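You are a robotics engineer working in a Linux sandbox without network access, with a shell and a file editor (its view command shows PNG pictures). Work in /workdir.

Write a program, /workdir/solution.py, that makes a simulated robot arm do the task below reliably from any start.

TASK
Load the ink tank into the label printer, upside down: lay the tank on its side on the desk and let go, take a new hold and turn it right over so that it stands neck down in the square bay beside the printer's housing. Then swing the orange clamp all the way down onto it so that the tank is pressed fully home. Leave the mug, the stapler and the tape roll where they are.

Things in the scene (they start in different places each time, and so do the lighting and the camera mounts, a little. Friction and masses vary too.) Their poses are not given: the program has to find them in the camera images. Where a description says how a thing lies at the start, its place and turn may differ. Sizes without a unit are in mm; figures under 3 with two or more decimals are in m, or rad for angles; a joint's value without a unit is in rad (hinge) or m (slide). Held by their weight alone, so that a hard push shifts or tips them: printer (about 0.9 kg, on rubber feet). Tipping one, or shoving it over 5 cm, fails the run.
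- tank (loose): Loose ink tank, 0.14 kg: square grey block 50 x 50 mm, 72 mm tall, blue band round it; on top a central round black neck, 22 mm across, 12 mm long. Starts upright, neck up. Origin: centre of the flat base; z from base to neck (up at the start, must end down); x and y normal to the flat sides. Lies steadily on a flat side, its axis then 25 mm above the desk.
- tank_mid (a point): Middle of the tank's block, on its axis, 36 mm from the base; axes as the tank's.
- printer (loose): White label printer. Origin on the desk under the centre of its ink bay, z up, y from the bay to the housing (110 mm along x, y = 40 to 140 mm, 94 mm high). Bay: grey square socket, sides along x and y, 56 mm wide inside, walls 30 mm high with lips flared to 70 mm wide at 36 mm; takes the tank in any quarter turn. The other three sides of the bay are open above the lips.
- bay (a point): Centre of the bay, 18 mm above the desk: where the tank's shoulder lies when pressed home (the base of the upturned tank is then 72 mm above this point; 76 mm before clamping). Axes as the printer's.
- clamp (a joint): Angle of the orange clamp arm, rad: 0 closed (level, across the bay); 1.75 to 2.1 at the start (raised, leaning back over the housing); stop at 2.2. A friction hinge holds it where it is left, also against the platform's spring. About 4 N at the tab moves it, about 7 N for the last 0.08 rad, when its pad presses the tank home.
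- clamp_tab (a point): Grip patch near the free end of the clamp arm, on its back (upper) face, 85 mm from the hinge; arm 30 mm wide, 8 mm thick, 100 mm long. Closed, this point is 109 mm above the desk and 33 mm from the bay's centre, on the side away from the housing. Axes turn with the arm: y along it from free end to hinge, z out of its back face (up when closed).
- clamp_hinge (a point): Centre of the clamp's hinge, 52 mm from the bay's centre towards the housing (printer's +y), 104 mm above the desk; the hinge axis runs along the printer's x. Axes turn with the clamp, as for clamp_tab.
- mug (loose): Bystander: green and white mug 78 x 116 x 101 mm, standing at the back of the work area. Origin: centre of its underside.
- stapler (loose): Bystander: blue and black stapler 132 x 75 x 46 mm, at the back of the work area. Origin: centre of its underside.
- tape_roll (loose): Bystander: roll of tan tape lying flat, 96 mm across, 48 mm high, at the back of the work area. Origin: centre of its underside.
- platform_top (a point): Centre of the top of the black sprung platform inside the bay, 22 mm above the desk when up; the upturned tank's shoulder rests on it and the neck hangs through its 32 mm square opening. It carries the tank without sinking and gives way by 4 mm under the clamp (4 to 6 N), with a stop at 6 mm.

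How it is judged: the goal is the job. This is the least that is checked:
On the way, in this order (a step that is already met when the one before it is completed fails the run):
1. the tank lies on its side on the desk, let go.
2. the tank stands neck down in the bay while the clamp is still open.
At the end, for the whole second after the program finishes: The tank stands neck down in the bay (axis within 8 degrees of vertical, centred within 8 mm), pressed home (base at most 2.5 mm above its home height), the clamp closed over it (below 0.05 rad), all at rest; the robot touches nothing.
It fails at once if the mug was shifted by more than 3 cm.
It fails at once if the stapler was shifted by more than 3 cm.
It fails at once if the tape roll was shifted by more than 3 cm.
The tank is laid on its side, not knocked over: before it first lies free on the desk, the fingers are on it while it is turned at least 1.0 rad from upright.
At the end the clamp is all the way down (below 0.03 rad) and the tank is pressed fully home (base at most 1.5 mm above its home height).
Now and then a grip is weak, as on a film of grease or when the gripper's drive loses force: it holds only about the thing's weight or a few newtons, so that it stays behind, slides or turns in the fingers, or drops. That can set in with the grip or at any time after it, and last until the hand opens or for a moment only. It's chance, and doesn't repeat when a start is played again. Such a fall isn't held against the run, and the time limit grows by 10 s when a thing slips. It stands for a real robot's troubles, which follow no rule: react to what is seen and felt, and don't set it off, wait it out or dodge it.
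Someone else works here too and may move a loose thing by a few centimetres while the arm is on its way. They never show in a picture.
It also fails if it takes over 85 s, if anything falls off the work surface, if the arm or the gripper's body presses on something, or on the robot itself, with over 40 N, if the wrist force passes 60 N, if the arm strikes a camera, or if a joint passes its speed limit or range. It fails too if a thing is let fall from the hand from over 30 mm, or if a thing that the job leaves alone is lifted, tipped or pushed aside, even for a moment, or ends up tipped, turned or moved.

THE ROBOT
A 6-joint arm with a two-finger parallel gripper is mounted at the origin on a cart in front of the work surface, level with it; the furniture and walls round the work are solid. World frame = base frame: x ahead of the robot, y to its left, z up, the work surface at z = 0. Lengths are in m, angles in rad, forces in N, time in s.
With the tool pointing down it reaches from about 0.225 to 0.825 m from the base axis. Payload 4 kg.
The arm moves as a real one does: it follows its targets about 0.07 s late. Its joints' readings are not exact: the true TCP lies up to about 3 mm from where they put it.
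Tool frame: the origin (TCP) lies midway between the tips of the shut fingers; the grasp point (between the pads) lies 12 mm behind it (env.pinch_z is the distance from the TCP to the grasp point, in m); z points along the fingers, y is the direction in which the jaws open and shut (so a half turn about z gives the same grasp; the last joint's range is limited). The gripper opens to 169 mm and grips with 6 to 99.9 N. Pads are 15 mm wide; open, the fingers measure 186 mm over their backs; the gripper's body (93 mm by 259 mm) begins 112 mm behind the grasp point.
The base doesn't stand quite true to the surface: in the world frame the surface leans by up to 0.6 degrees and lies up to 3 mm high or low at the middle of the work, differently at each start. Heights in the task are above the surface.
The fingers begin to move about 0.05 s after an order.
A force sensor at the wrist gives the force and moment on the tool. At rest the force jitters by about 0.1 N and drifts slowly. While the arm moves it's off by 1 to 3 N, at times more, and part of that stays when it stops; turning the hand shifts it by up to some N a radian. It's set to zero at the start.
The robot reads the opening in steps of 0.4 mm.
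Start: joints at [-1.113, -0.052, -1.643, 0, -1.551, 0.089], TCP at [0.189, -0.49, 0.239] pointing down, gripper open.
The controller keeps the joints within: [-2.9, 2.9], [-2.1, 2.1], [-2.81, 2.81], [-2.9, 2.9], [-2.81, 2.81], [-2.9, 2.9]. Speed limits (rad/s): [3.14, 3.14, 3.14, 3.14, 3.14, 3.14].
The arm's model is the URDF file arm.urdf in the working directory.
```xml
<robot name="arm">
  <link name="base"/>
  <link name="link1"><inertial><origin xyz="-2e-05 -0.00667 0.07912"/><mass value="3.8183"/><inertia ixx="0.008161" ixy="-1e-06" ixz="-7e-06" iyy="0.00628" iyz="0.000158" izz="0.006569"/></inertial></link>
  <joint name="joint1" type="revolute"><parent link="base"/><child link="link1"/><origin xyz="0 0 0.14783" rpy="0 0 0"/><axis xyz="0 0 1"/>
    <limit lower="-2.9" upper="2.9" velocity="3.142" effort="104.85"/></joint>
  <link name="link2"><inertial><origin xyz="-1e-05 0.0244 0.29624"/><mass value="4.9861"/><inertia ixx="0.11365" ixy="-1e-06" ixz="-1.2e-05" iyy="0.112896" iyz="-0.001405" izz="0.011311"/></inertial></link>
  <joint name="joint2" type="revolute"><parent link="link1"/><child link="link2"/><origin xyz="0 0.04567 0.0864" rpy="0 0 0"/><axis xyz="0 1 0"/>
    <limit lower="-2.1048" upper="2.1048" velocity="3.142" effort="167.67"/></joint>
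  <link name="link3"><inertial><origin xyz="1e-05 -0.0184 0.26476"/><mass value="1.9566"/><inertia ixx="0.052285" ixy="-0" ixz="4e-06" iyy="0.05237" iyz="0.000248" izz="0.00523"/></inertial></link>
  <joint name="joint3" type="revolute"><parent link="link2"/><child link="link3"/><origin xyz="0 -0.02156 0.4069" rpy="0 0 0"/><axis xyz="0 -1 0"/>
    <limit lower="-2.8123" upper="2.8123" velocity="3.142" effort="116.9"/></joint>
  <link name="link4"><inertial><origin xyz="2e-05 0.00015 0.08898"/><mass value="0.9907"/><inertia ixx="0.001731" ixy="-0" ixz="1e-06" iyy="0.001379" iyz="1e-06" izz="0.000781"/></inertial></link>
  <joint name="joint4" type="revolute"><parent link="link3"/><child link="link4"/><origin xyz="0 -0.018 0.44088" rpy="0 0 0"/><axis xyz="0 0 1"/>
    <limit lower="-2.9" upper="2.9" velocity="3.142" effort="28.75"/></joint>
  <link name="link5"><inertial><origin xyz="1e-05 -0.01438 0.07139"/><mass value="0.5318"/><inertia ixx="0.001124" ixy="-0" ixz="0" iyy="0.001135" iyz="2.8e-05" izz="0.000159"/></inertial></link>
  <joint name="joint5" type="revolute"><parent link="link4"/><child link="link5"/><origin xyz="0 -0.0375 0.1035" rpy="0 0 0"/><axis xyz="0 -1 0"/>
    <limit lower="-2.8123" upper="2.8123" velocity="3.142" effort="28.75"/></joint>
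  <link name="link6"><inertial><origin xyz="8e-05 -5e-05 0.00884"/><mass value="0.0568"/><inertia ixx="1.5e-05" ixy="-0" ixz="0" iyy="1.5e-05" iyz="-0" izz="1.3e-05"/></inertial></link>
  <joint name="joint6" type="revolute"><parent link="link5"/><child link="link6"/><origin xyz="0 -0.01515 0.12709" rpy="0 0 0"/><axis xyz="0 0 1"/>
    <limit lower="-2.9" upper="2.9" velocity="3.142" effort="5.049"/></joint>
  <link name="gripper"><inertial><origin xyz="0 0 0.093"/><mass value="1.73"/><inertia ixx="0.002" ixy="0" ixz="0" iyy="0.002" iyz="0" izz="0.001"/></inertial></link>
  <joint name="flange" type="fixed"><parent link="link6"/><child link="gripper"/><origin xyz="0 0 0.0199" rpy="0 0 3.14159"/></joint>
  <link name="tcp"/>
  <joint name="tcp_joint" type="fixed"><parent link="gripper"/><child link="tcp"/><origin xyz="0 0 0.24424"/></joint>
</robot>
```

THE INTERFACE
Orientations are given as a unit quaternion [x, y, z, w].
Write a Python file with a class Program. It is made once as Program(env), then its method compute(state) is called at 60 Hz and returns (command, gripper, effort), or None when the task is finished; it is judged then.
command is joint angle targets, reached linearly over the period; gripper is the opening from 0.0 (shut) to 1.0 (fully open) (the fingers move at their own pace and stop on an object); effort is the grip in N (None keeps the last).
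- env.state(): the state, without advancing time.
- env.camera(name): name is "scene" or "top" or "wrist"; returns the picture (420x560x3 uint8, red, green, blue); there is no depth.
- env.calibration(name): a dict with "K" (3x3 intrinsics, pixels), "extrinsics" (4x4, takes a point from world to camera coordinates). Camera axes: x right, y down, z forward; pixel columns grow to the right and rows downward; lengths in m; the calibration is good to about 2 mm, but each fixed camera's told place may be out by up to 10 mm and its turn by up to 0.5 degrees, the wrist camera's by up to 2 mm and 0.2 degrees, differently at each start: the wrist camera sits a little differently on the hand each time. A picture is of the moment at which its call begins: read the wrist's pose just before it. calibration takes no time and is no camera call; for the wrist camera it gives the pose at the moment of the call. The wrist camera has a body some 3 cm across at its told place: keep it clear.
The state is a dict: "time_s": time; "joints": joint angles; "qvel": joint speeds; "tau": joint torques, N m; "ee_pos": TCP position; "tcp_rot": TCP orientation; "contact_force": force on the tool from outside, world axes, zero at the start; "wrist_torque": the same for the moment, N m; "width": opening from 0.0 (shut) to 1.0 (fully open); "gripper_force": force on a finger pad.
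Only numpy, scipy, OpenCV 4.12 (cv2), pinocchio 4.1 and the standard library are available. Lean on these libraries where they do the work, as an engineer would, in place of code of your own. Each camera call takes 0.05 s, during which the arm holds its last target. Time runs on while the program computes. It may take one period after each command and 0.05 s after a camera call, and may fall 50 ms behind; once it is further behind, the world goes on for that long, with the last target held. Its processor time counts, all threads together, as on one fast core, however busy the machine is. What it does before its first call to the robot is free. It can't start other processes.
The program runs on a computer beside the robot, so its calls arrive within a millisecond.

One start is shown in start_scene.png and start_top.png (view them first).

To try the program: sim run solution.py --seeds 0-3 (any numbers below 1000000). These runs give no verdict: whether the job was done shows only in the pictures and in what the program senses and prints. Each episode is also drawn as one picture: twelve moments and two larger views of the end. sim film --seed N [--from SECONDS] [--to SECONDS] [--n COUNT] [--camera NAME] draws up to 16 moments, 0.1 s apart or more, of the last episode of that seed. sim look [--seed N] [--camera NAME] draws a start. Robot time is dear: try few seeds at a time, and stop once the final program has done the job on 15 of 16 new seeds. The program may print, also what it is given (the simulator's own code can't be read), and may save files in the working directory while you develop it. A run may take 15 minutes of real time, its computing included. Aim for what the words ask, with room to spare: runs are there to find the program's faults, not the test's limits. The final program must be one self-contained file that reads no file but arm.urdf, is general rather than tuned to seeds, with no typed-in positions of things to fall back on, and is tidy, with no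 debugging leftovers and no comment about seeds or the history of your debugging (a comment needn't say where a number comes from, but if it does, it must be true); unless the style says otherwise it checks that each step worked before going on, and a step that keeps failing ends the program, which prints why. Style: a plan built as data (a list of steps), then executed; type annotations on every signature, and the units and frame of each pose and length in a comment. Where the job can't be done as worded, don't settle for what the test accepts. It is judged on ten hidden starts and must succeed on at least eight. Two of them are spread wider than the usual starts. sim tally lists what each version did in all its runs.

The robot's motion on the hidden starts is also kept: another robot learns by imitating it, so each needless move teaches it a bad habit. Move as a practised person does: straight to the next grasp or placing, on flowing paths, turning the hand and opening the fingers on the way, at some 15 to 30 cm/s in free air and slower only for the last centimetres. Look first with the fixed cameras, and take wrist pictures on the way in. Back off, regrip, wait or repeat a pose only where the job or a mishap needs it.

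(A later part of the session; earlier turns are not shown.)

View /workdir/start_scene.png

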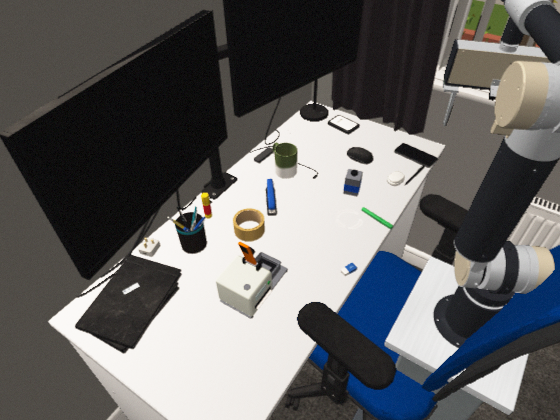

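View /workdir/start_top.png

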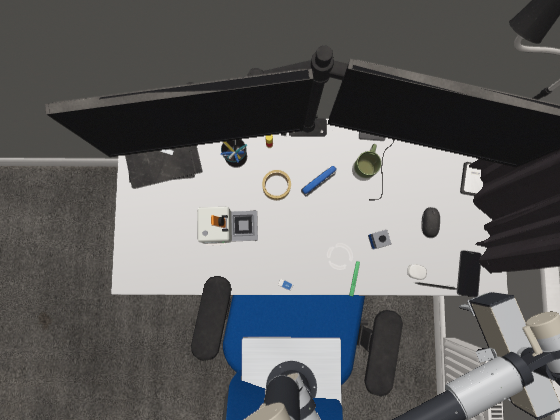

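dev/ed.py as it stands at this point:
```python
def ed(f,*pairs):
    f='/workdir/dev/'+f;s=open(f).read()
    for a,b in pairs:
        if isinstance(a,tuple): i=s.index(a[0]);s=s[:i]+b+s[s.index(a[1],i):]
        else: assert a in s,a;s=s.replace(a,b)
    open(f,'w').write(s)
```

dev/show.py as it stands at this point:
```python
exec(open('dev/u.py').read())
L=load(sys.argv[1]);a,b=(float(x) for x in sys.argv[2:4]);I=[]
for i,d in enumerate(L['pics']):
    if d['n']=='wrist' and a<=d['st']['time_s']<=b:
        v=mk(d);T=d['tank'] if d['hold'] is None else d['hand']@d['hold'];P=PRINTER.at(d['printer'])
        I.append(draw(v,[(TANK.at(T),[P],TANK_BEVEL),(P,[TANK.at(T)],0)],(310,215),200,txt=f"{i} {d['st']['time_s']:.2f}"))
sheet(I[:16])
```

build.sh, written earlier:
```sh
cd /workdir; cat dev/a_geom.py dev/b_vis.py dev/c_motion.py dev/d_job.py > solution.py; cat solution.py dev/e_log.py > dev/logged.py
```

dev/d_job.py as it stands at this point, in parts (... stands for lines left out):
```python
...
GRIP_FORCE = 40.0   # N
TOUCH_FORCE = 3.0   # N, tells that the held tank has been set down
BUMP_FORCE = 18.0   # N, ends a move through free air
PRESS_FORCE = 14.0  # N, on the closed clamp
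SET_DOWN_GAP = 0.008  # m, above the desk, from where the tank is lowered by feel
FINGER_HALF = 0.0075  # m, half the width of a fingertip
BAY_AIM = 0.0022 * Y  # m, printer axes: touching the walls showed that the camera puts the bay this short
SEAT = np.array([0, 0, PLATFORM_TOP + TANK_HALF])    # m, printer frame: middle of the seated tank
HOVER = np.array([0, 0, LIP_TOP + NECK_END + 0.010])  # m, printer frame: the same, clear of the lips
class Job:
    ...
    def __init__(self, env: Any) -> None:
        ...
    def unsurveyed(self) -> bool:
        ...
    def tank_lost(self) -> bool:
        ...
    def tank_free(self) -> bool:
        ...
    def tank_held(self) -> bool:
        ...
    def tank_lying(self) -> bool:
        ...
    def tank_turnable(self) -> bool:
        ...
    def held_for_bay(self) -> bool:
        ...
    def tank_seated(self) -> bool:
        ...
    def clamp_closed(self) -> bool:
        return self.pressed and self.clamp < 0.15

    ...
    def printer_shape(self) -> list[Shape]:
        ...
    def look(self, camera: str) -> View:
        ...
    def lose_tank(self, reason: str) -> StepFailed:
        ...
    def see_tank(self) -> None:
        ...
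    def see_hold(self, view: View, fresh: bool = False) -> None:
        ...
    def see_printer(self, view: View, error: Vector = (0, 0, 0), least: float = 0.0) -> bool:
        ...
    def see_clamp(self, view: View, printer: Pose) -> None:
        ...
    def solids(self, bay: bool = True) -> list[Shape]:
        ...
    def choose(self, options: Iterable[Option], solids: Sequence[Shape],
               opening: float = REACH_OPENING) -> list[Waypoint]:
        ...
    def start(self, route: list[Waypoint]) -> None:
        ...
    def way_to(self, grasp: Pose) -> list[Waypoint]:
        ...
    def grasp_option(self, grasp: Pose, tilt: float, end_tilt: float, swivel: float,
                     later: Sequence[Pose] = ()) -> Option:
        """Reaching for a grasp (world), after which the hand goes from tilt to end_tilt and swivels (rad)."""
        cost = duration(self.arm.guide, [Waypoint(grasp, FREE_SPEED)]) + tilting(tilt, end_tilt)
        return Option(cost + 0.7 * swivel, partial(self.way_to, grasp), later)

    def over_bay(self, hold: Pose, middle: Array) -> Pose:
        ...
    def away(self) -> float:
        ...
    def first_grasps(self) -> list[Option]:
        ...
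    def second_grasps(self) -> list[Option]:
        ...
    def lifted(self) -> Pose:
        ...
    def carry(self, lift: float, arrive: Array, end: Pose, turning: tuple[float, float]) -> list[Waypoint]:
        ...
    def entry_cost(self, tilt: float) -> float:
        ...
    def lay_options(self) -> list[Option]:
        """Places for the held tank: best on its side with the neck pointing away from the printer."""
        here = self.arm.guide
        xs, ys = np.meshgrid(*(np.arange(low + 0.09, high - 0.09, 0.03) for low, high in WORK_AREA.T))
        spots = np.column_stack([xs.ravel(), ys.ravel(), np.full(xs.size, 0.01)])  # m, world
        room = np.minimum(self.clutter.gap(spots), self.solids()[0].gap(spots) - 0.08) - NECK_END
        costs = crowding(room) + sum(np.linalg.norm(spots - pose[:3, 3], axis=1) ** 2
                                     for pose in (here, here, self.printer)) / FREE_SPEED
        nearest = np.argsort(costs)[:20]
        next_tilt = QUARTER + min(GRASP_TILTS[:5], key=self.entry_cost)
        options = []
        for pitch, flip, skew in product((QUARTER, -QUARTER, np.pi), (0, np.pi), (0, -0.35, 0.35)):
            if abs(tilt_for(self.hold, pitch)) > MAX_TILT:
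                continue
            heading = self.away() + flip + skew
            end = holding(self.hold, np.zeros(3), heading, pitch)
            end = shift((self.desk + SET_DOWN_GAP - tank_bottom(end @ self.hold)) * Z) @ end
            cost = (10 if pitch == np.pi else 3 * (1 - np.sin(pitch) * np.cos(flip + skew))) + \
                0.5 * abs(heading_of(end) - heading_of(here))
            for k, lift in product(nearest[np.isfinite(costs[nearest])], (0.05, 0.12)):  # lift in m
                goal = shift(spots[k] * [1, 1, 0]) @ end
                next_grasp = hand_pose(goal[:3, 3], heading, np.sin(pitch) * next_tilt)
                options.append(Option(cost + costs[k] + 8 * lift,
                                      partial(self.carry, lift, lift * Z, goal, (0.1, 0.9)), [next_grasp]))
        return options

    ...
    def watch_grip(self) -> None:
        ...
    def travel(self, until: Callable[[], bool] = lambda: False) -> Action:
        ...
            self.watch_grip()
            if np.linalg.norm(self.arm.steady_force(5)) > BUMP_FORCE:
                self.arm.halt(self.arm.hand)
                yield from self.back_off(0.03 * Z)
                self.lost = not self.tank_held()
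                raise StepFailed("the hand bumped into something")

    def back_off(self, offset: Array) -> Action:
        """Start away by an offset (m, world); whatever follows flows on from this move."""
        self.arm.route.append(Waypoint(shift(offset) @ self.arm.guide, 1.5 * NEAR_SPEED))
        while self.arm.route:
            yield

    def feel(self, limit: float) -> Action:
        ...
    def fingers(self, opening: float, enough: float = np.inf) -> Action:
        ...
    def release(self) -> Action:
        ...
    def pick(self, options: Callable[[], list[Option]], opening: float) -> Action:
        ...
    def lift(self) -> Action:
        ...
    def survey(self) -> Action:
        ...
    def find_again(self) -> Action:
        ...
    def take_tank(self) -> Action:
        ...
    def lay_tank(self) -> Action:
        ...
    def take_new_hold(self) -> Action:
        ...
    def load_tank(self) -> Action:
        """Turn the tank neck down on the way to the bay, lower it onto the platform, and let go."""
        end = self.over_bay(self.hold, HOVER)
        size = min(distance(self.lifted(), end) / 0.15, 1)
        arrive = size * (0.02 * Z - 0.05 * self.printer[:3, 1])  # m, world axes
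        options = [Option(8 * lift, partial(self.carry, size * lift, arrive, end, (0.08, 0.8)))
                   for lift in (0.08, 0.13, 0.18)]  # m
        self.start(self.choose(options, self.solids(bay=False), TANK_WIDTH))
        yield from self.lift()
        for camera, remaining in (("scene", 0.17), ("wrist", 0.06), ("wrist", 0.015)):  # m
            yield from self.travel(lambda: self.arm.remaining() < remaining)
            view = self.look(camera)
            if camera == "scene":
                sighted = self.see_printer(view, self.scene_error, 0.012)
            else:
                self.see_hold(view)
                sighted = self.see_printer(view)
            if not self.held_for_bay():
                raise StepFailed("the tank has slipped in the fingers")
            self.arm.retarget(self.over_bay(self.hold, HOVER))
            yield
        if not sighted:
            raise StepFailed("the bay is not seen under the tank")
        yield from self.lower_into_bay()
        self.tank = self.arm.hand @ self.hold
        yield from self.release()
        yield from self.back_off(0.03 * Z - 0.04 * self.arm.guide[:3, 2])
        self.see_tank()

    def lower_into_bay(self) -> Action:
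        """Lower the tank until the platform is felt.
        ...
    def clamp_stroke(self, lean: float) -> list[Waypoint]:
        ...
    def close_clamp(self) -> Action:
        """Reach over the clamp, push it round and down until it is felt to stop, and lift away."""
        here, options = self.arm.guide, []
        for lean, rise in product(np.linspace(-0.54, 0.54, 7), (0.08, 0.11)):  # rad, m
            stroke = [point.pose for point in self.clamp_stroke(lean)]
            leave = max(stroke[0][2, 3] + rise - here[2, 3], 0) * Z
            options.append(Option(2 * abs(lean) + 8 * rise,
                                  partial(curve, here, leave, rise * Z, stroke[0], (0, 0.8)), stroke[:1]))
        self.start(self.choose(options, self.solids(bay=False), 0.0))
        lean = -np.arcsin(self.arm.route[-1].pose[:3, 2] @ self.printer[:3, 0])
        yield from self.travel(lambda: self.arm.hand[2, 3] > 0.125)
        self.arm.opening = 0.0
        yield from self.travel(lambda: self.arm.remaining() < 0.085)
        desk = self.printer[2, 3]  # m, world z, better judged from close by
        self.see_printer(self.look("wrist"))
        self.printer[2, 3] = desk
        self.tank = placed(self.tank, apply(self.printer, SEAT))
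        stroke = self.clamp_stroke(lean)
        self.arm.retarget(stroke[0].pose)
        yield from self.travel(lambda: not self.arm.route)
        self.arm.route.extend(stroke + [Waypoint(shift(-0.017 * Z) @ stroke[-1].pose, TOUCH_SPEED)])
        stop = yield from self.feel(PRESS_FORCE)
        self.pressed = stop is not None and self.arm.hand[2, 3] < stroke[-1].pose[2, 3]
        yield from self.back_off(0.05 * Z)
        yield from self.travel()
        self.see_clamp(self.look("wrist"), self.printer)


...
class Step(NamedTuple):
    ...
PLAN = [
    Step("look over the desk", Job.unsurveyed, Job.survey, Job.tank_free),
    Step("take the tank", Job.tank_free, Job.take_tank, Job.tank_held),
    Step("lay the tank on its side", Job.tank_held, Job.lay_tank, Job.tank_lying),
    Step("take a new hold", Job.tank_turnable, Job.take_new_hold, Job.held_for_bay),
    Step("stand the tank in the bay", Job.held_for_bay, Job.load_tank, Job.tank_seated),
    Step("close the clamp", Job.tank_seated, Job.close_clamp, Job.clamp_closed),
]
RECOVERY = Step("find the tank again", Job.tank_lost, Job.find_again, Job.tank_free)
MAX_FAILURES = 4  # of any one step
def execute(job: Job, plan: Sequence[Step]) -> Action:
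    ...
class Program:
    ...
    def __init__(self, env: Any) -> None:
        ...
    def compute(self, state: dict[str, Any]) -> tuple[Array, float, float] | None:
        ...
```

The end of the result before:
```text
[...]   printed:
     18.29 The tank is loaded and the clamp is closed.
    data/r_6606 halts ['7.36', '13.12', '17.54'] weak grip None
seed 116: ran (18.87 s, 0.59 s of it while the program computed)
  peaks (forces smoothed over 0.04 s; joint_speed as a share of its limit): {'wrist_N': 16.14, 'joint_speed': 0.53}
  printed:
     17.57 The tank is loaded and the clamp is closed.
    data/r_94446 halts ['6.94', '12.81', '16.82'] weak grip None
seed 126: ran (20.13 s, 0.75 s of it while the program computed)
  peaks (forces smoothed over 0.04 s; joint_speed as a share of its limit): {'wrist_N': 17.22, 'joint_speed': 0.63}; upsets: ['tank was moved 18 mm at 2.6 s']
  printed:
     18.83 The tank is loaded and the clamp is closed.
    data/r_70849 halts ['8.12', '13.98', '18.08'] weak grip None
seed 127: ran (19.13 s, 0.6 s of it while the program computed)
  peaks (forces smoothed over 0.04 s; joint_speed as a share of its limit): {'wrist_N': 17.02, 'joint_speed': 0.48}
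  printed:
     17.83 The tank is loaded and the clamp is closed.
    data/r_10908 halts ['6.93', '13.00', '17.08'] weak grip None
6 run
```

```bash
cd /workdir; ls -t pics | head -6; cat > dev/pl.py <<'E'
exec(open('dev/u.py').read())
I=[]
for k in sys.argv[1:]:
    L=load(k);T=np.array(L['ticks']);J=np.full((260,1800,3),255,'uint8');t=T[:,0];s=1800/max(20,t[-1])
    sp=np.r_[0,np.linalg.norm(np.diff(T[:,1:4],axis=0),axis=1)/np.diff(t)]
    for y,c in ((sp*600,(255,0,0)),(T[:,3]*600,(0,160,0)),(np.linalg.norm(T[:,4:7],axis=1)*10,(0,0,255)),(T[:,7]*1000,(0,0,0))): cv2.polylines(J,[np.int32(np.c_[t*s,250-y])],False,c)
    for x in range(int(t[-1])+1): cv2.putText(J,str(x),(int(x*s),12),0,.4,(0,0,0))
    I.append(J);print(k,*[l for l in L['text'] if 'see_clamp' in l or 'halt' in l][1:],sep='\n')
sheet(I,1)
E
python dev/pl.py 49531 43350 6606 94446 70849 10908; sim film --seed 116 --from 12 --to 17.6 --n 12 --camera scene
```

View /workdir/pics/m.png

```text
film_18_127.png
film_18_126.png
film_18_116.png
film_18_6.png
film_18_5.png
film_18_3.png
49531
  8.48 halt 0ms [ 481.7 -169.2   19.5] rpy[-179.7   45.   -86.8] F=[-0.  -0.9  3.1]
 14.23 halt 0ms [516.8  75.   61.4] rpy[179.7  52.2 -87.6] F=[-0.1 -0.7  2.6]
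 18.32 halt 0ms [518.6  46.  116.9] rpy[-180.    -0.1  -87.3] F=[-0.5  2.5 16.2]
 19.07 see_clamp 24ms [0.88] -0.130
43350
  6.68 halt 0ms [451.2 -20.7  20.4] rpy[ 179.8   45.  -101.5] F=[-0.2 -1.6  3.5]
 12.45 halt 0ms [437.6 244.5  62. ] rpy[179.8  52.2 -96.1] F=[-0.4 -1.4  3.2]
 16.42 halt 0ms [435.1 211.3 120.2] rpy[-179.9    0.   -96.2] F=[-2.6  4.  17.2]
 17.17 see_clamp 32ms [0.89] -0.059
6606
  7.36 halt 0ms [481.5 -81.1  28.6] rpy[180.   45.  -93.7] F=[ 0.  -0.9  4. ]
 13.12 halt 0ms [589.9 130.2  67. ] rpy[179.8  52.1 -93.9] F=[-0.5 -0.3  3.3]
 17.54 halt 0ms [585.9 100.6 122.9] rpy[-159.2   -0.   -93.6] F=[-8.1 -1.6 16.6]
 18.29 see_clamp 32ms [0.79] -0.047
94446
  6.94 halt 0ms [ 449.8 -137.9   22.5] rpy[179.6  60.1 -77.5] F=[-0.1 -0.3  4. ]
 12.81 halt 0ms [460.5 147.1  64.9] rpy[179.6  52.1 -77.3] F=[ 0.3 -0.9  2.6]
 16.82 halt 0ms [469.4 113.3 122. ] rpy[-180.    -0.   -77.3] F=[-2.7  4.3 15.9]
 17.57 see_clamp 28ms [0.91] -0.060
70849
  8.12 halt 0ms [480.7 -20.3  26.5] rpy[180.   38.  -56.4] F=[ 1.7 -0.9  5.7]
 13.98 halt 0ms [401.2 227.5  63.9] rpy[180.   52.1 -75.9] F=[-0.  -1.1  3. ]
 18.08 halt 0ms [410.1 197.3 118.4] rpy[-180.    -0.1  -76.6] F=[-3.2  1.7 17.3]
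 18.83 see_clamp 28ms [0.73] 0.056
10908
  6.93 halt 0ms [481.  -50.4  22.4] rpy[-179.6   59.9  -97.3] F=[-1.2  0.3  4.4]
 13.00 halt 0ms [453.5 255.5  60.9] rpy[179.7  52.3 -78.2] F=[-0.1 -0.7  3.2]
 17.08 halt 0ms [461.8 225.1 117.2] rpy[-180.   -0.  -78.] F=[-3.9  2.  17.1]
 17.83 see_clamp 28ms [0.86] -0.118
picture: /workdir/pics/part_0_116.png
```

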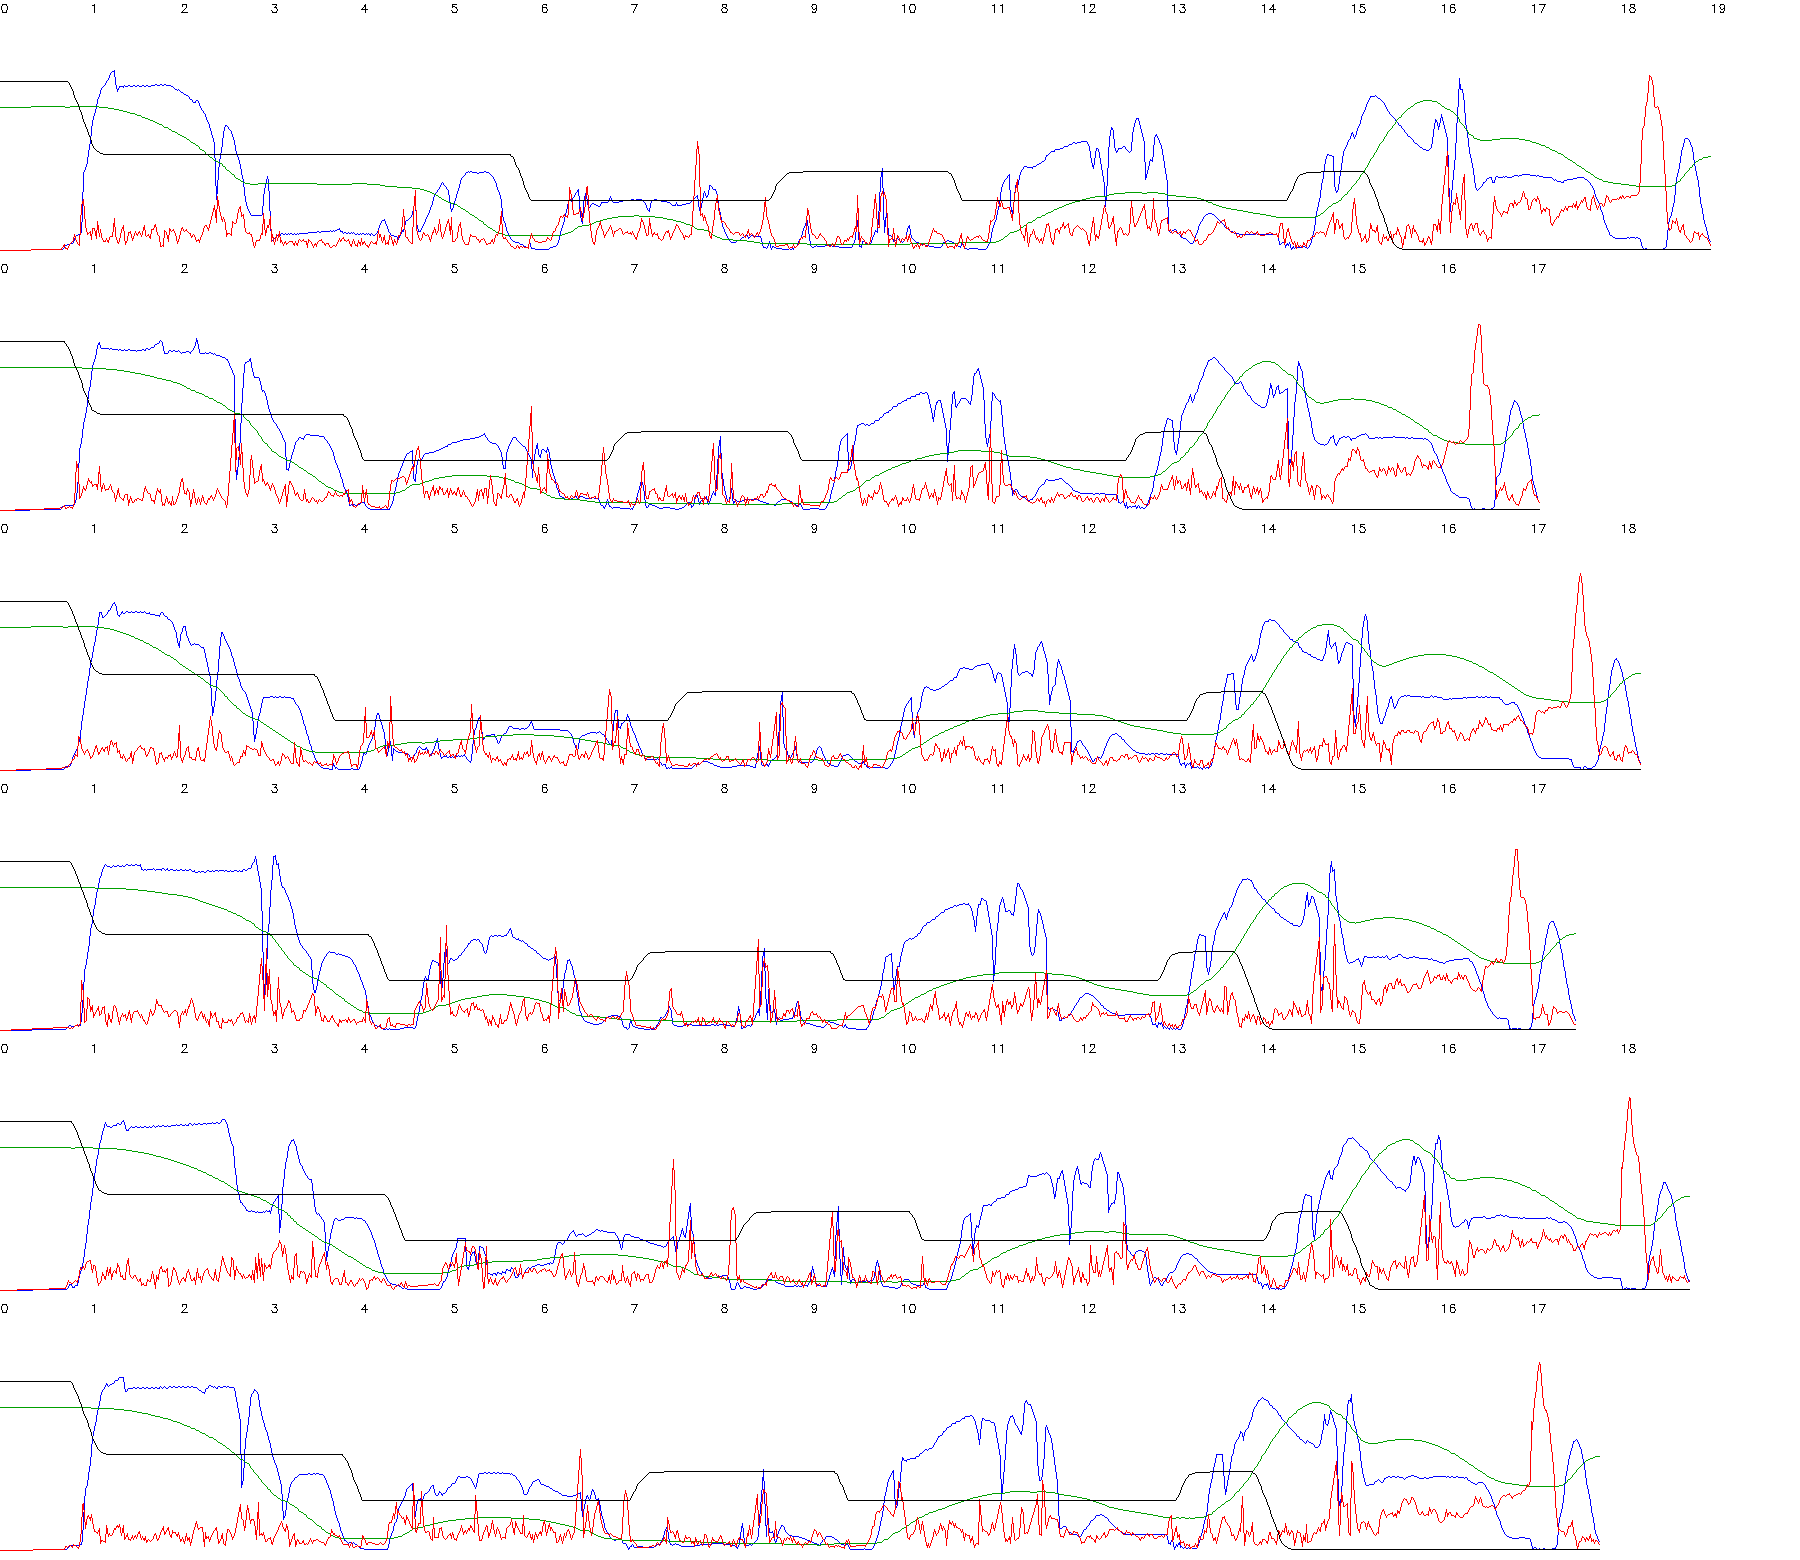

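```bash
cd /workdir/dev; python - <<'E'
from ed import ed
ed('d_job.py',("self.clamp < 0.15","self.clamp < 0.25  # rad; the picture only backs up the touch"),
("        return Option(cost + 0.7 * swivel,","        if distance(self.arm.guide, grasp) < 0.2:  # too near to turn on the way\n            swivel += 2 * abs(heading_of(grasp) - heading_of(self.arm.guide))\n        return Option(cost + 0.7 * swivel,"),
("(QUARTER, -QUARTER, np.pi), (0, np.pi)","(QUARTER, -QUARTER, np.pi, 0), (0, np.pi)"),
("""            cost = (10 if pitch == np.pi else 3 * (1 - np.sin(pitch) * np.cos(flip + skew))) + \\
                0.5 * abs(heading_of(end) - heading_of(here))
""","""            cost = 3 * (1 - np.sin(pitch) * np.cos(flip + skew)) if abs(pitch) == QUARTER else 10
            cost += 0.5 * abs(heading_of(end) - heading_of(here))
"""),
("            self.arm.retarget(self.over_bay(self.hold, HOVER))\n","            self.aim(self.over_bay(self.hold, HOVER))\n"),
("        self.arm.retarget(stroke[0].pose)\n","        self.aim(stroke[0].pose)\n"),
("    def back_off(",'''    def aim(self, end: Pose) -> None:
        """Bend the route to a corrected end (world) at the printer, unless it is too late for that."""
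        if distance(end, self.arm.end) > 0.018 and self.arm.remaining() < 0.1:
            raise StepFailed("the printer is not where it was aimed at")
        self.arm.retarget(end)

    def back_off('''),
("0.04 * self.arm.guide[:3, 2])\n        self.see_tank()\n","0.04 * self.arm.guide[:3, 2])\n        self.see_tank()\n        if not self.tank_seated():\n            raise self.lose_tank(\"the tank is not seen on the platform\")\n"))
E
cd ..; sh dev/build.sh; python - <<'E'
exec(open('dev/u.py').read())
T=np.array(load('s1')['ticks']);print(T[(T[:,0]>29.15)&(T[:,0]<29.42)][:,[0,3,6]].T)
E
cat > dev/drop_tail.py <<'E'
_D=Program
class Program(_D):
    def __init__(s,env):
        super().__init__(env);s.n=0;s.t0=None;s.until=0
        k=int(open('dev/count').read());open('dev/count','w').write(str(k+1));s.plan=list(PLANS[int(env.calibration('top')['extrinsics'][0][3]*1e8%1e5)%len(PLANS)]) if len(PLANS)>1 else list(PLANS[0])
    def mishap(s,st,r):
        t=st['time_s'];j=s.job
        if j.hold is None: s.t0=None
        elif s.t0 is None: s.t0=t
        if s.plan and s.t0 and t>s.until+1:
            laid,kind,x=s.plan[0]
            if laid==j.held_for_bay() and (t-s.t0>x if kind=='t' else t-s.t0>.5 and j.arm.remaining()<x):
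                s.plan.pop(0);s.until=t+.35;print(f'DROP at {fmt(j.arm.hand@j.hold)}')
        return (r[0],.057/.169,r[2]) if t<s.until else r
E
sed -i "s/k=int(open('dev\/count').read());open('dev\/count','w').write(str(k+1));//" dev/drop_tail.py
cat > dev/drop.sh <<'E'
cd /workdir; (cat dev/logged.py; echo "PLANS=[$2]"; cat dev/drop_tail.py) > dev/drop.py; sim run dev/drop.py --seeds $1
E
sh dev/drop.sh 7 "[(0,'t',.75),(1,'t',1.1),(1,'r',.045)]"; sh dev/drop.sh 8 "[(0,'t',1.3),(1,'r',.085),(1,'r',.025)]"
```

```text
[[29.1667 29.1833 29.2    29.2167 29.2333 29.25   29.2667 29.2833 29.3    29.3167 29.3333 29.35   29.3667 29.3833 29.4    29.4167]
 [ 0.1083  0.1083  0.1083  0.1082  0.1082  0.1082  0.1082  0.1082  0.1081  0.1081  0.1081  0.108   0.1081  0.1081  0.1082  0.1082]
 [ 5.6605  6.3977  7.3813  9.3881 10.2458 11.9602 13.3144 14.5591 16.0955 17.5565 18.9858 20.1604 19.7818 15.0555 11.783  11.3052]]
seed 7: ran (8.95 s, 0.62 s of it while the program computed)
  peaks (forces smoothed over 0.04 s; joint_speed as a share of its limit): {'wrist_N': 51.14, 'joint_speed': 0.48}
  printed:
      4.52 DROP at [ 456.3 -260.2   61.6] rpy[22.   0.4 -5.8]
    data/r_53282 halts ['5.12'] weak grip [4.5833 4.95  ]
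      5.30 Could not lay the tank on its side: the hand bumped into something.
      6.20 Could not lay the tank on its side: the hand bumped into something.
    data/r_53282 halts ['5.12', '5.30', '6.02', '6.20'] weak grip [4.5833 4.95  ]
    data/r_53282 halts ['5.12', '5.30', '6.02', '6.20', '6.78'] weak grip [4.5833 4.95  ]
    data/r_53282 halts ['5.12', '5.30', '6.02', '6.20', '6.78'] weak grip [4.5833 4.95  ]
    data/r_53282 halts ['5.12', '5.30', '6.02', '6.20', '6.78'] weak grip [4.5833 4.95  ]
      6.97 Could not lay the tank on its side: the hand bumped into something.
    data/r_53282 halts ['5.12', '5.30', '6.02', '6.20', '6.78', '6.97'] weak grip [4.5833 4.95  ]
    data/r_53282 halts ['5.12', '5.30', '6.02', '6.20', '6.78', '6.97', '7.47'] weak grip [4.5833 4.95  ]
    data/r_53282 halts ['5.12', '5.30', '6.02', '6.20', '6.78', '6.97', '7.47'] weak grip [4.5833 4.95  ]
    data/r_53282 halts ['5.12', '5.30', '6.02', '6.20', '6.78', '6.97', '7.47'] weak grip [4.5833 4.95  ]
      7.65 Could not lay the tank on its side: the hand bumped into something.
      7.65 Giving up: this step has failed 4 times.
    data/r_53282 halts ['5.12', '5.30', '6.02', '6.20', '6.78', '6.97', '7.47', '7.65'] weak grip [4.5833 4.95  ]
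seed 7 drawn, picture: /workdir/pics/film_19_7.png
1 run
seed 8: ran (37.26 s, 1.18 s of it while the program computed)
  peaks (forces smoothed over 0.04 s; joint_speed as a share of its limit): {'wrist_N': 19.2, 'joint_speed': 0.61}; upsets: ['tank was moved 16 mm at 2.4 s']
  printed:
      2.63 Could not take the tank: the tank is not where it was.
      7.19 DROP at [489.4 -84.1  68.4] rpy[56.1  0.   3.8]
     12.56 DROP at [398.8 240.5 100.6] rpy[174.8  -0.2   8.7]
     13.06 Could not stand the tank in the bay: the tank has left the fingers.
     27.64 DROP at [377.8 299.5  94.2] rpy[178.6  -0.2   8.6]
     28.44 Could not stand the tank in the bay: the hand bumped into something.
     29.02 Could not stand the tank in the bay: the printer is not where it was aimed at.
     35.96 The tank is loaded and the clamp is closed.
    data/r_76991 halts ['2.63', '7.67', '13.06', '20.01', '28.27', '28.44', '29.02', '31.04', '35.21'] weak grip [ 7.2583 28.0917]
seed 8 drawn, picture: /workdir/pics/film_20_8.png
1 run
```

```bash
cd /workdir; sed -n '8,$p' data/r_53282.txt; sed -n '8,$p' data/r_76991.txt; python dev/show.py 53282 4 9; cp pics/m.png pics/m1.png;  python dev/show.py 76991 0 3; sim film --seed 7 --from 4.4 --to 6.2 --n 12 --camera wrist; python - <<'E'
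exec(open('dev/u.py').read())
T=np.array(load(53282)['ticks']);print(T[(T[:,0]>4.4)&(T[:,0]<6.2)][::3,:9])
E
```

View /workdir/pics/m1.png

View /workdir/pics/m.png

```text
  0.73 choose 4ms [ 473. -307.   36.] head -95 tilt 38 lean 0 gaps clutter 0.033 furn 0.077 prn 0.248
  2.23 track 16ms tank 0.91 [ 474.8 -311.5   36. ] rpy[ 0.   0.  -5.8] d=[ 2.3 -4.8  0.1]
  2.75 track 16ms tank 0.98 [ 476.8 -312.    34.8] rpy[ 0.   0.  -5.8] d=[ 1.9 -0.5 -1.2]
  3.80 see_hold 12ms [0.94] [-1.1  0.3 -0.1] g=142.0 F=40.0
  3.80 choose 12ms [390. -81.  30.] head -97 tilt -52 lean 0 gaps clutter 0.028 furn 0.041 prn 0.183
  4.20 see_hold 8ms [0.94] [-1.1  0.3 -0.1] g=142.0 F=40.0
  4.52 >>> DROP at [ 456.3 -260.2   61.6] rpy[22.   0.4 -5.8]
  5.12 halt 0ms [ 417.9 -158.4   68.4] rpy[-179.5   21.   -95.9] F=[ 1.6 -6.7 24.5]
  5.30 halt 0ms [ 417.7 -157.5   69.7] rpy[-179.5   21.2  -95.9] F=[0.2 0.2 1.6]
  5.30 >>> Could not lay the tank on its side: the hand bumped into something.
  5.30 choose 8ms [390. -81.  30.] head -97 tilt -52 lean 0 gaps clutter 0.037 furn 0.041 prn 0.183
  5.65 see_hold 63ms [0.1, 0.19, 0.62] [-1.1  0.3 -0.1] g=142.0 F=38.5
  6.02 halt 0ms [ 402.5 -100.3   76.9] rpy[-178.8   43.6  -95.6] F=[ 6.4  0.8 19.8]
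  6.20 halt 0ms [ 401.8 -100.2   77.3] rpy[-178.8   43.7  -95.5] F=[ 2.2  4.2 -0.8]
  6.20 >>> Could not lay the tank on its side: the hand bumped into something.
  6.20 choose 8ms [390. -81.  30.] head -97 tilt -52 lean 0 gaps clutter 0.039 furn 0.041 prn 0.183
  6.53 see_hold 60ms [0.08, 0.09, 0.66] [-1.1  0.3 -0.1] g=142.0 F=38.5
  6.78 halt 0ms [397.6 -77.4  71.4] rpy[-177.9   52.1  -94.5] F=[ 2.4 10.4 50.1]
  6.97 halt 0ms [398.1 -77.9  72.7] rpy[-177.8   52.2  -94.6] F=[-0.2 -0.7 -0.4]
  6.97 >>> Could not lay the tank on its side: the hand bumped into something.
  6.97 choose 8ms [390. -81.  30.] head -97 tilt -52 lean 0 gaps clutter 0.039 furn 0.041 prn 0.183
  7.47 halt 0ms [394.7 -77.1  69.9] rpy[-178.1   53.2  -94.9] F=[-5.8 -0.6 57.9]
  7.65 halt 0ms [394.7 -78.1  70.3] rpy[-178.1   53.1  -94.9] F=[-0.  -0.7 -1.4]
  7.65 >>> Could not lay the tank on its side: the hand bumped into something.
  7.65 >>> Giving up: this step has failed 4 times.
  0.73 choose 4ms [ 506. -176.   36.] head -95 tilt 45 lean 0 gaps clutter 0.041 furn 0.085 prn 0.280
  2.63 track 40ms tank 0.36 [ 529.2 -182.8   36. ] rpy[ 0.   0.  -0.9] d=[23.1 -6.6 -0. ]
  2.63 halt 0ms [ 457.8 -165.   177.4] rpy[179.8 -35.3 -89.2] F=[-0.   0.1 -0.8]
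  2.63 >>> Could not take the tank: the tank is not where it was.
  2.65 choose 0ms [ 507. -123.  163.] head -91 tilt 11 lean 0 gaps clutter 0.132 furn 0.126 prn 0.383
  3.91 find_tank 336ms 0.94 [ 508.4 -153.7   36.4] rpy[ 0.   0.  -4.9]
  3.91 choose 0ms [ 508. -154.   36.] head -95 tilt 45 lean -0 gaps clutter 0.035 furn 0.095 prn 0.264
  4.91 track 12ms tank 0.96 [ 510.5 -154.7   36.3] rpy[ 0.  0. -5.] d=[ 2.1 -1.1 -0.1]
  5.92 see_hold 12ms [0.95] [-1.7  0.1 -1.1] g=135.0 F=40.0
  5.92 choose 8ms [480. -50.  31.] head -82 tilt -45 lean 0 gaps clutter 0.034 furn 0.114 prn 0.266
  6.31 see_hold 8ms [0.95] [-1.7  0.1 -1.1] g=135.0 F=40.0
  7.19 >>> DROP at [489.4 -84.1  68.4] rpy[56.1  0.   3.8]
  7.61 see_hold 56ms [0.15, 0.18, 0.77] [32.9 -3.  11.5] g=123.6 F=0.0
  7.67 halt 0ms [478.9 -58.5  46.6] rpy[179.5  38.2 -82.8] F=[-2.  -1.7  8.2]
  7.88 track 16ms tank 0.82 [483.8 -76.2  23.3] rpy[94.6  0.3 12.1] d=[-0.4  0.5  6.1]
  7.92 track 32ms printer 0.91 [385.6 310.5  -0.1] rpy[ 0.  -0.   8.1] d=[-2.3  3.9  0. ]
  7.92 choose 7ms [483. -72.  24.] head -78 tilt 45 lean 0 gaps clutter 0.036 furn 0.129 prn 0.172
  9.74 track 12ms tank 0.87 [487.6 -82.6  24.4] rpy[94.6  0.3 11.7] d=[ 3.8 -6.4  1.1]
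 10.71 see_hold 56ms [0.83, 0.96, 0.96] [0.6 0.4 2.2] g=45.9 F=40.0
 10.71 choose 2ms [384. 311.  96.] head -82 tilt -46 lean 0 gaps clutter 0.037 furn 0.026 prn 0.024
 11.07 see_hold 8ms [0.97] [0.6 0.4 2.2] g=45.9 F=40.0
 12.32 track 24ms printer 0.91 [385.6 310.6  -0.1] rpy[ 0.  -0.   8.1] d=[-2.3  3.9  0. ]
 12.56 >>> DROP at [398.8 240.5 100.6] rpy[174.8  -0.2   8.7]
 12.69 see_hold 48ms [0.72, 0.9, 0.9] [3.  0.2 1.4] g=44.9 F=0.0
 12.69 track 20ms printer 0.98 [374.  319.6  -2.4] rpy[ 0.  -0.   8.5] d=[-9.6 10.1 -2.3]
 13.01 see_hold 48ms [0.08, 0.25, 0.32] [3.  0.2 1.4] g=44.9 F=0.0
 13.01 track 21ms printer 0.81 [374.8 319.   -2.2] rpy[ 0.  -0.   8.6] d=[ 0.8 -0.6  0.2]
 13.06 halt 0ms [378.2 316.1  94.7] rpy[-179.9   45.3  -81.4] F=[ 0.5  0.2 -0.7]
 13.06 >>> Could not stand the tank in the bay: the tank has left the fingers.
 13.29 choose 1ms [381. 295. 170.] head -82 tilt -14 lean 0 gaps clutter 0.118 furn 0.048 prn 0.032
 14.57 find_tank 256ms 0.96 [426.6 177.5  24.6] rpy[  90.     0.  -167.3]
 14.57 choose 8ms none
 14.57 choose 0ms [427. 177.  25.] head -77 tilt 0 lean 0 gaps clutter 0.051 furn 0.061 prn 0.083
 15.11 track 12ms tank 0.96 [426.8 176.6  24.2] rpy[  90.     0.  -167.5] d=[ 0.2 -0.9 -0.4]
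 15.61 track 12ms tank 0.96 [426.2 178.5  22.9] rpy[  90.     0.  -167.8] d=[-0.6  2.  -1.3]
 16.64 see_hold 12ms [0.96] [-0.6  0.1 -1.4] g=-90.0 F=40.0
 16.64 choose 12ms [480. 101.  31.] head 79 tilt 0 lean 0 gaps clutter 0.049 furn 0.060 prn 0.091
 17.04 see_hold 12ms [0.95] [-0.6  0.1 -1.4] g=-90.0 F=40.0
 19.32 see_hold 8ms [0.96] [-0.6  0.  -1.4] g=-90.0 F=39.9
 20.01 halt 0ms [480.2 100.7  23.2] rpy[180.    0.   78.5] F=[0.3 0.1 5.4]
 20.21 track 16ms tank 0.98 [480.6  99.8  22.7] rpy[ 90.   -0.  -11.4] d=[ 0.5 -0.2 -1.9]
 20.26 track 28ms printer 0.88 [386.3 309.5  -2.2] rpy[ 0.  -0.   7.9] d=[ 7.2 -6.5  0. ]
 20.26 choose 4ms [481. 104.  23.] head -101 tilt 60 lean -0 gaps clutter 0.040 furn 0.032 prn 0.024
 23.18 track 12ms tank 0.99 [439.6 136.3  23.1] rpy[ 90.   -0.  -31.5] d=[-41.   36.5   0.4]
 23.18 choose 4ms [442. 140.  23.] head -121 tilt 38 lean -0 gaps clutter 0.076 furn 0.049 prn 0.044
 24.59 track 12ms tank 0.97 [438.2 137.5  24.2] rpy[ 90.   -0.  -28.9] d=[-1.4  1.2  1. ]
 25.56 see_hold 8ms [0.96] [2.2 0.4 1.4] g=52.0 F=40.0
 25.56 choose 0ms [375. 321.  94.] head -81 tilt -52 lean 0 gaps clutter 0.074 furn 0.027 prn 0.023
 25.89 see_hold 8ms [0.96] [2.2 0.4 1.4] g=52.0 F=40.0
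 26.96 track 24ms printer 0.88 [386.4 309.5  -2.2] rpy[ 0.  -0.   7.9] d=[ 7.2 -6.6  0. ]
 27.51 see_hold 8ms [0.93] [2.2 0.3 1.4] g=52.0 F=40.0
 27.51 track 19ms printer 0.98 [374.2 319.   -2.1] rpy[ 0.  -0.   8.6] d=[-0.6  0.1  0.1]
 27.64 >>> DROP at [377.8 299.5  94.2] rpy[178.6  -0.2   8.6]
 27.76 see_hold 8ms [0.89] [2.2 0.3 1.4] g=52.0 F=0.0
 27.76 track 21ms printer 0.90 [375.  317.7  -0.6] rpy[ 0.  -0.   8.2] d=[ 0.8 -1.3  1.5]
 28.27 halt 0ms [375.2 322.5  87.9] rpy[179.6  52.7 -82.4] F=[-2.7 -5.8 18.3]
 28.44 halt 0ms [375.6 323.   88.4] rpy[179.6  52.9 -82.4] F=[ 0.3 -0.3  2.8]
 28.44 >>> Could not stand the tank in the bay: the hand bumped into something.
 28.44 choose 0ms [375. 320.  96.] head -82 tilt -52 lean 0 gaps clutter 0.106 furn 0.036 prn 0.020
 28.98 see_hold 52ms [0.02, 0.09, 0.77] [24.5  0.1 20. ] g=39.9 F=39.9
 29.02 track 24ms printer 0.88 [385.4 310.5  -0.7] rpy[ 0.  -0.   7.1] d=[ 6.  -4.3  0. ]
 29.02 halt 0ms [374.3 319.9  94.8] rpy[179.8  52.  -81.9] F=[-0.1  0.1 -1.3]
 29.02 >>> Could not stand the tank in the bay: the printer is not where it was aimed at.
 29.02 choose 1ms [374. 326. 124.] head -82 tilt -40 lean 0 gaps clutter 0.130 furn 0.057 prn 0.028
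 29.39 see_hold 48ms [0.76, 0.87, 0.92] [27.9  0.2 20.5] g=52.6 F=39.9
 29.44 track 24ms printer 0.87 [385.1 310.7  -0.7] rpy[ 0.  -0.   7.1] d=[ 5.8 -4.   0. ]
 29.51 see_hold 8ms [0.93] [27.9  0.2 20.5] g=52.6 F=39.9
 29.51 track 22ms printer 0.89 [375.  318.5  -2.1] rpy[ 0.  -0.   8.3] d=[-0.   0.8 -1.5]
 29.66 see_hold 7ms [0.92] [27.9  0.2 20.5] g=52.6 F=39.9
 29.66 track 24ms printer 0.87 [375.  318.5  -2. ] rpy[ 0.  -0.   8.2] d=[-0.   0.1  0.1]
 31.04 halt 0ms [374.6 321.8  92.1] rpy[-180.    52.7  -81.7] F=[-0.5 -0.1  2.6]
 31.59 track 12ms tank 0.87 [375.3 320.1  58.7] rpy[-179.9   -0.1    6.9] d=[ 0.7 -1.   1.2]
 31.59 choose 8ms [357. 445. 172.] head -82 tilt 0 lean 0 gaps clutter 1.000 furn 0.123 prn 0.022
 32.83 track 24ms printer 0.90 [378.2 315.    0.2] rpy[ 0.  -0.   8.1] d=[ 3.2 -3.5  2.2]
 35.21 halt 0ms [381.5 290.3 119.7] rpy[180.   -0.  -81.9] F=[-4.5  1.2 16.5]
 35.96 see_clamp 32ms [0.88] -0.118
 35.96 >>> The tank is loaded and the clamp is closed.
picture: /workdir/pics/part_1_7.png
[[ 4.4167  0.4615 -0.2804  0.0472  1.5288 -1.6343  0.0105  0.0499 39.9996]
 [ 4.4667  0.459  -0.2728  0.0492  1.3476 -0.0186 -1.8781  0.0499 39.9994]
 [ 4.5167  0.4561 -0.2645  0.0508 -0.9371 -0.6015 -0.9556  0.0499 39.9989]
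 [ 4.5667  0.453  -0.2558  0.0521 -0.0979  0.1179 -0.3027  0.0499 39.9993]
 [ 4.6167  0.4497 -0.2467  0.0533 -0.9351 -0.332  -0.3121  0.0538  0.    ]
 [ 4.6667  0.4462 -0.2372  0.0543 -0.4546 -0.8677  0.0548  0.0558  0.    ]
 [ 4.7167  0.4425 -0.2273  0.055   0.4382 -0.2621  1.2624  0.0566  0.    ]
 [ 4.7667  0.4397 -0.2174  0.0554 -0.6475  1.6976  0.0471  0.057   0.0088]
 [ 4.8167  0.4366 -0.2075  0.0557 -1.3627  0.1978  0.2632  0.057   0.3554]
 [ 4.8667  0.4332 -0.1973  0.0563 -0.9213 -0.3321 -0.3576  0.057   0.0956]
 [ 4.9167  0.4298 -0.1872  0.0566 -0.9733 -1.5634  0.9781  0.057   0.0774]
 [ 4.9667  0.4267 -0.1776  0.0567  1.429  -1.1169  3.0465  0.053  38.4422]
 [ 5.0167  0.4235 -0.1695  0.057   1.6065 -1.347  12.0225  0.053  38.4391]
 [ 5.0667  0.4206 -0.1622  0.0573  1.4819 -2.8985 16.2354  0.0526 38.551 ]
 [ 5.1167  0.4185 -0.1543  0.0577  1.5873 -6.747  24.5226  0.0526 38.7558]
 [ 5.1667  0.4174 -0.1493  0.0579 -0.6278 -7.0246 22.044   0.0522 39.1676]
 [ 5.2167  0.4173 -0.1514  0.0586 -0.4887  0.745   4.4505  0.0522 38.4151]
 [ 5.2667  0.4184 -0.1531  0.0589  1.3286 -0.7158  3.6454  0.0522 38.6218]
 [ 5.3167  0.4182 -0.1535  0.0591 -0.0258  0.1683  1.0449  0.0522 38.5918]
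 [ 5.3667  0.418  -0.1541  0.0594  0.2534 -0.1831  2.0316  0.0522 38.6362]
 [ 5.4167  0.4178 -0.1542  0.0595  0.7017  0.2871  0.903   0.0522 38.6516]
 [ 5.4667  0.4168 -0.1545  0.0598  1.5166  0.5625 -0.795   0.0522 38.575 ]
 [ 5.5167  0.4153 -0.1544  0.0613 -0.6838 -0.5753 -1.714   0.0522 38.447 ]
 [ 5.5667  0.415  -0.1516  0.065   0.6777  1.1964 -3.6961  0.0522 38.4637]
 [ 5.6667  0.4139 -0.1463  0.0738  0.3572 -0.0364 -1.1268  0.0522 38.4832]
 [ 5.7167  0.413  -0.1442  0.0762 -0.1464 -3.1925 -1.6949  0.0522 38.4198]
 [ 5.7667  0.4123 -0.1365  0.0792  0.1754  1.5229  0.7748  0.0522 38.4574]
 [ 5.8167  0.41   -0.129   0.0803 -1.498  -1.7767  1.4676  0.0522 38.4429]
 [ 5.8667  0.4074 -0.1214  0.0792 -0.7407 -0.8038  1.5911  0.0522 38.4438]
 [ 5.9167  0.4052 -0.1131  0.0761 -0.3259 -1.2467 -0.1669  0.0522 38.4407]
 [ 5.9667  0.4032 -0.1033  0.0718 -2.0759 -1.1779 10.4691  0.0522 39.0695]
 [ 6.0167  0.4035 -0.0925  0.0686  6.4376  0.7586 19.7711  0.0522 40.1388]
 [ 6.0667  0.4006 -0.0862  0.0639 -2.807   8.739  -1.3132  0.0519 41.8312]
 [ 6.1167  0.4006 -0.092   0.0657  1.7262 -5.0339  0.2149  0.0519 38.4257]
 [ 6.1667  0.4025 -0.0928  0.0683  0.8555 -0.9647  0.3719  0.0519 38.5388]]
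```

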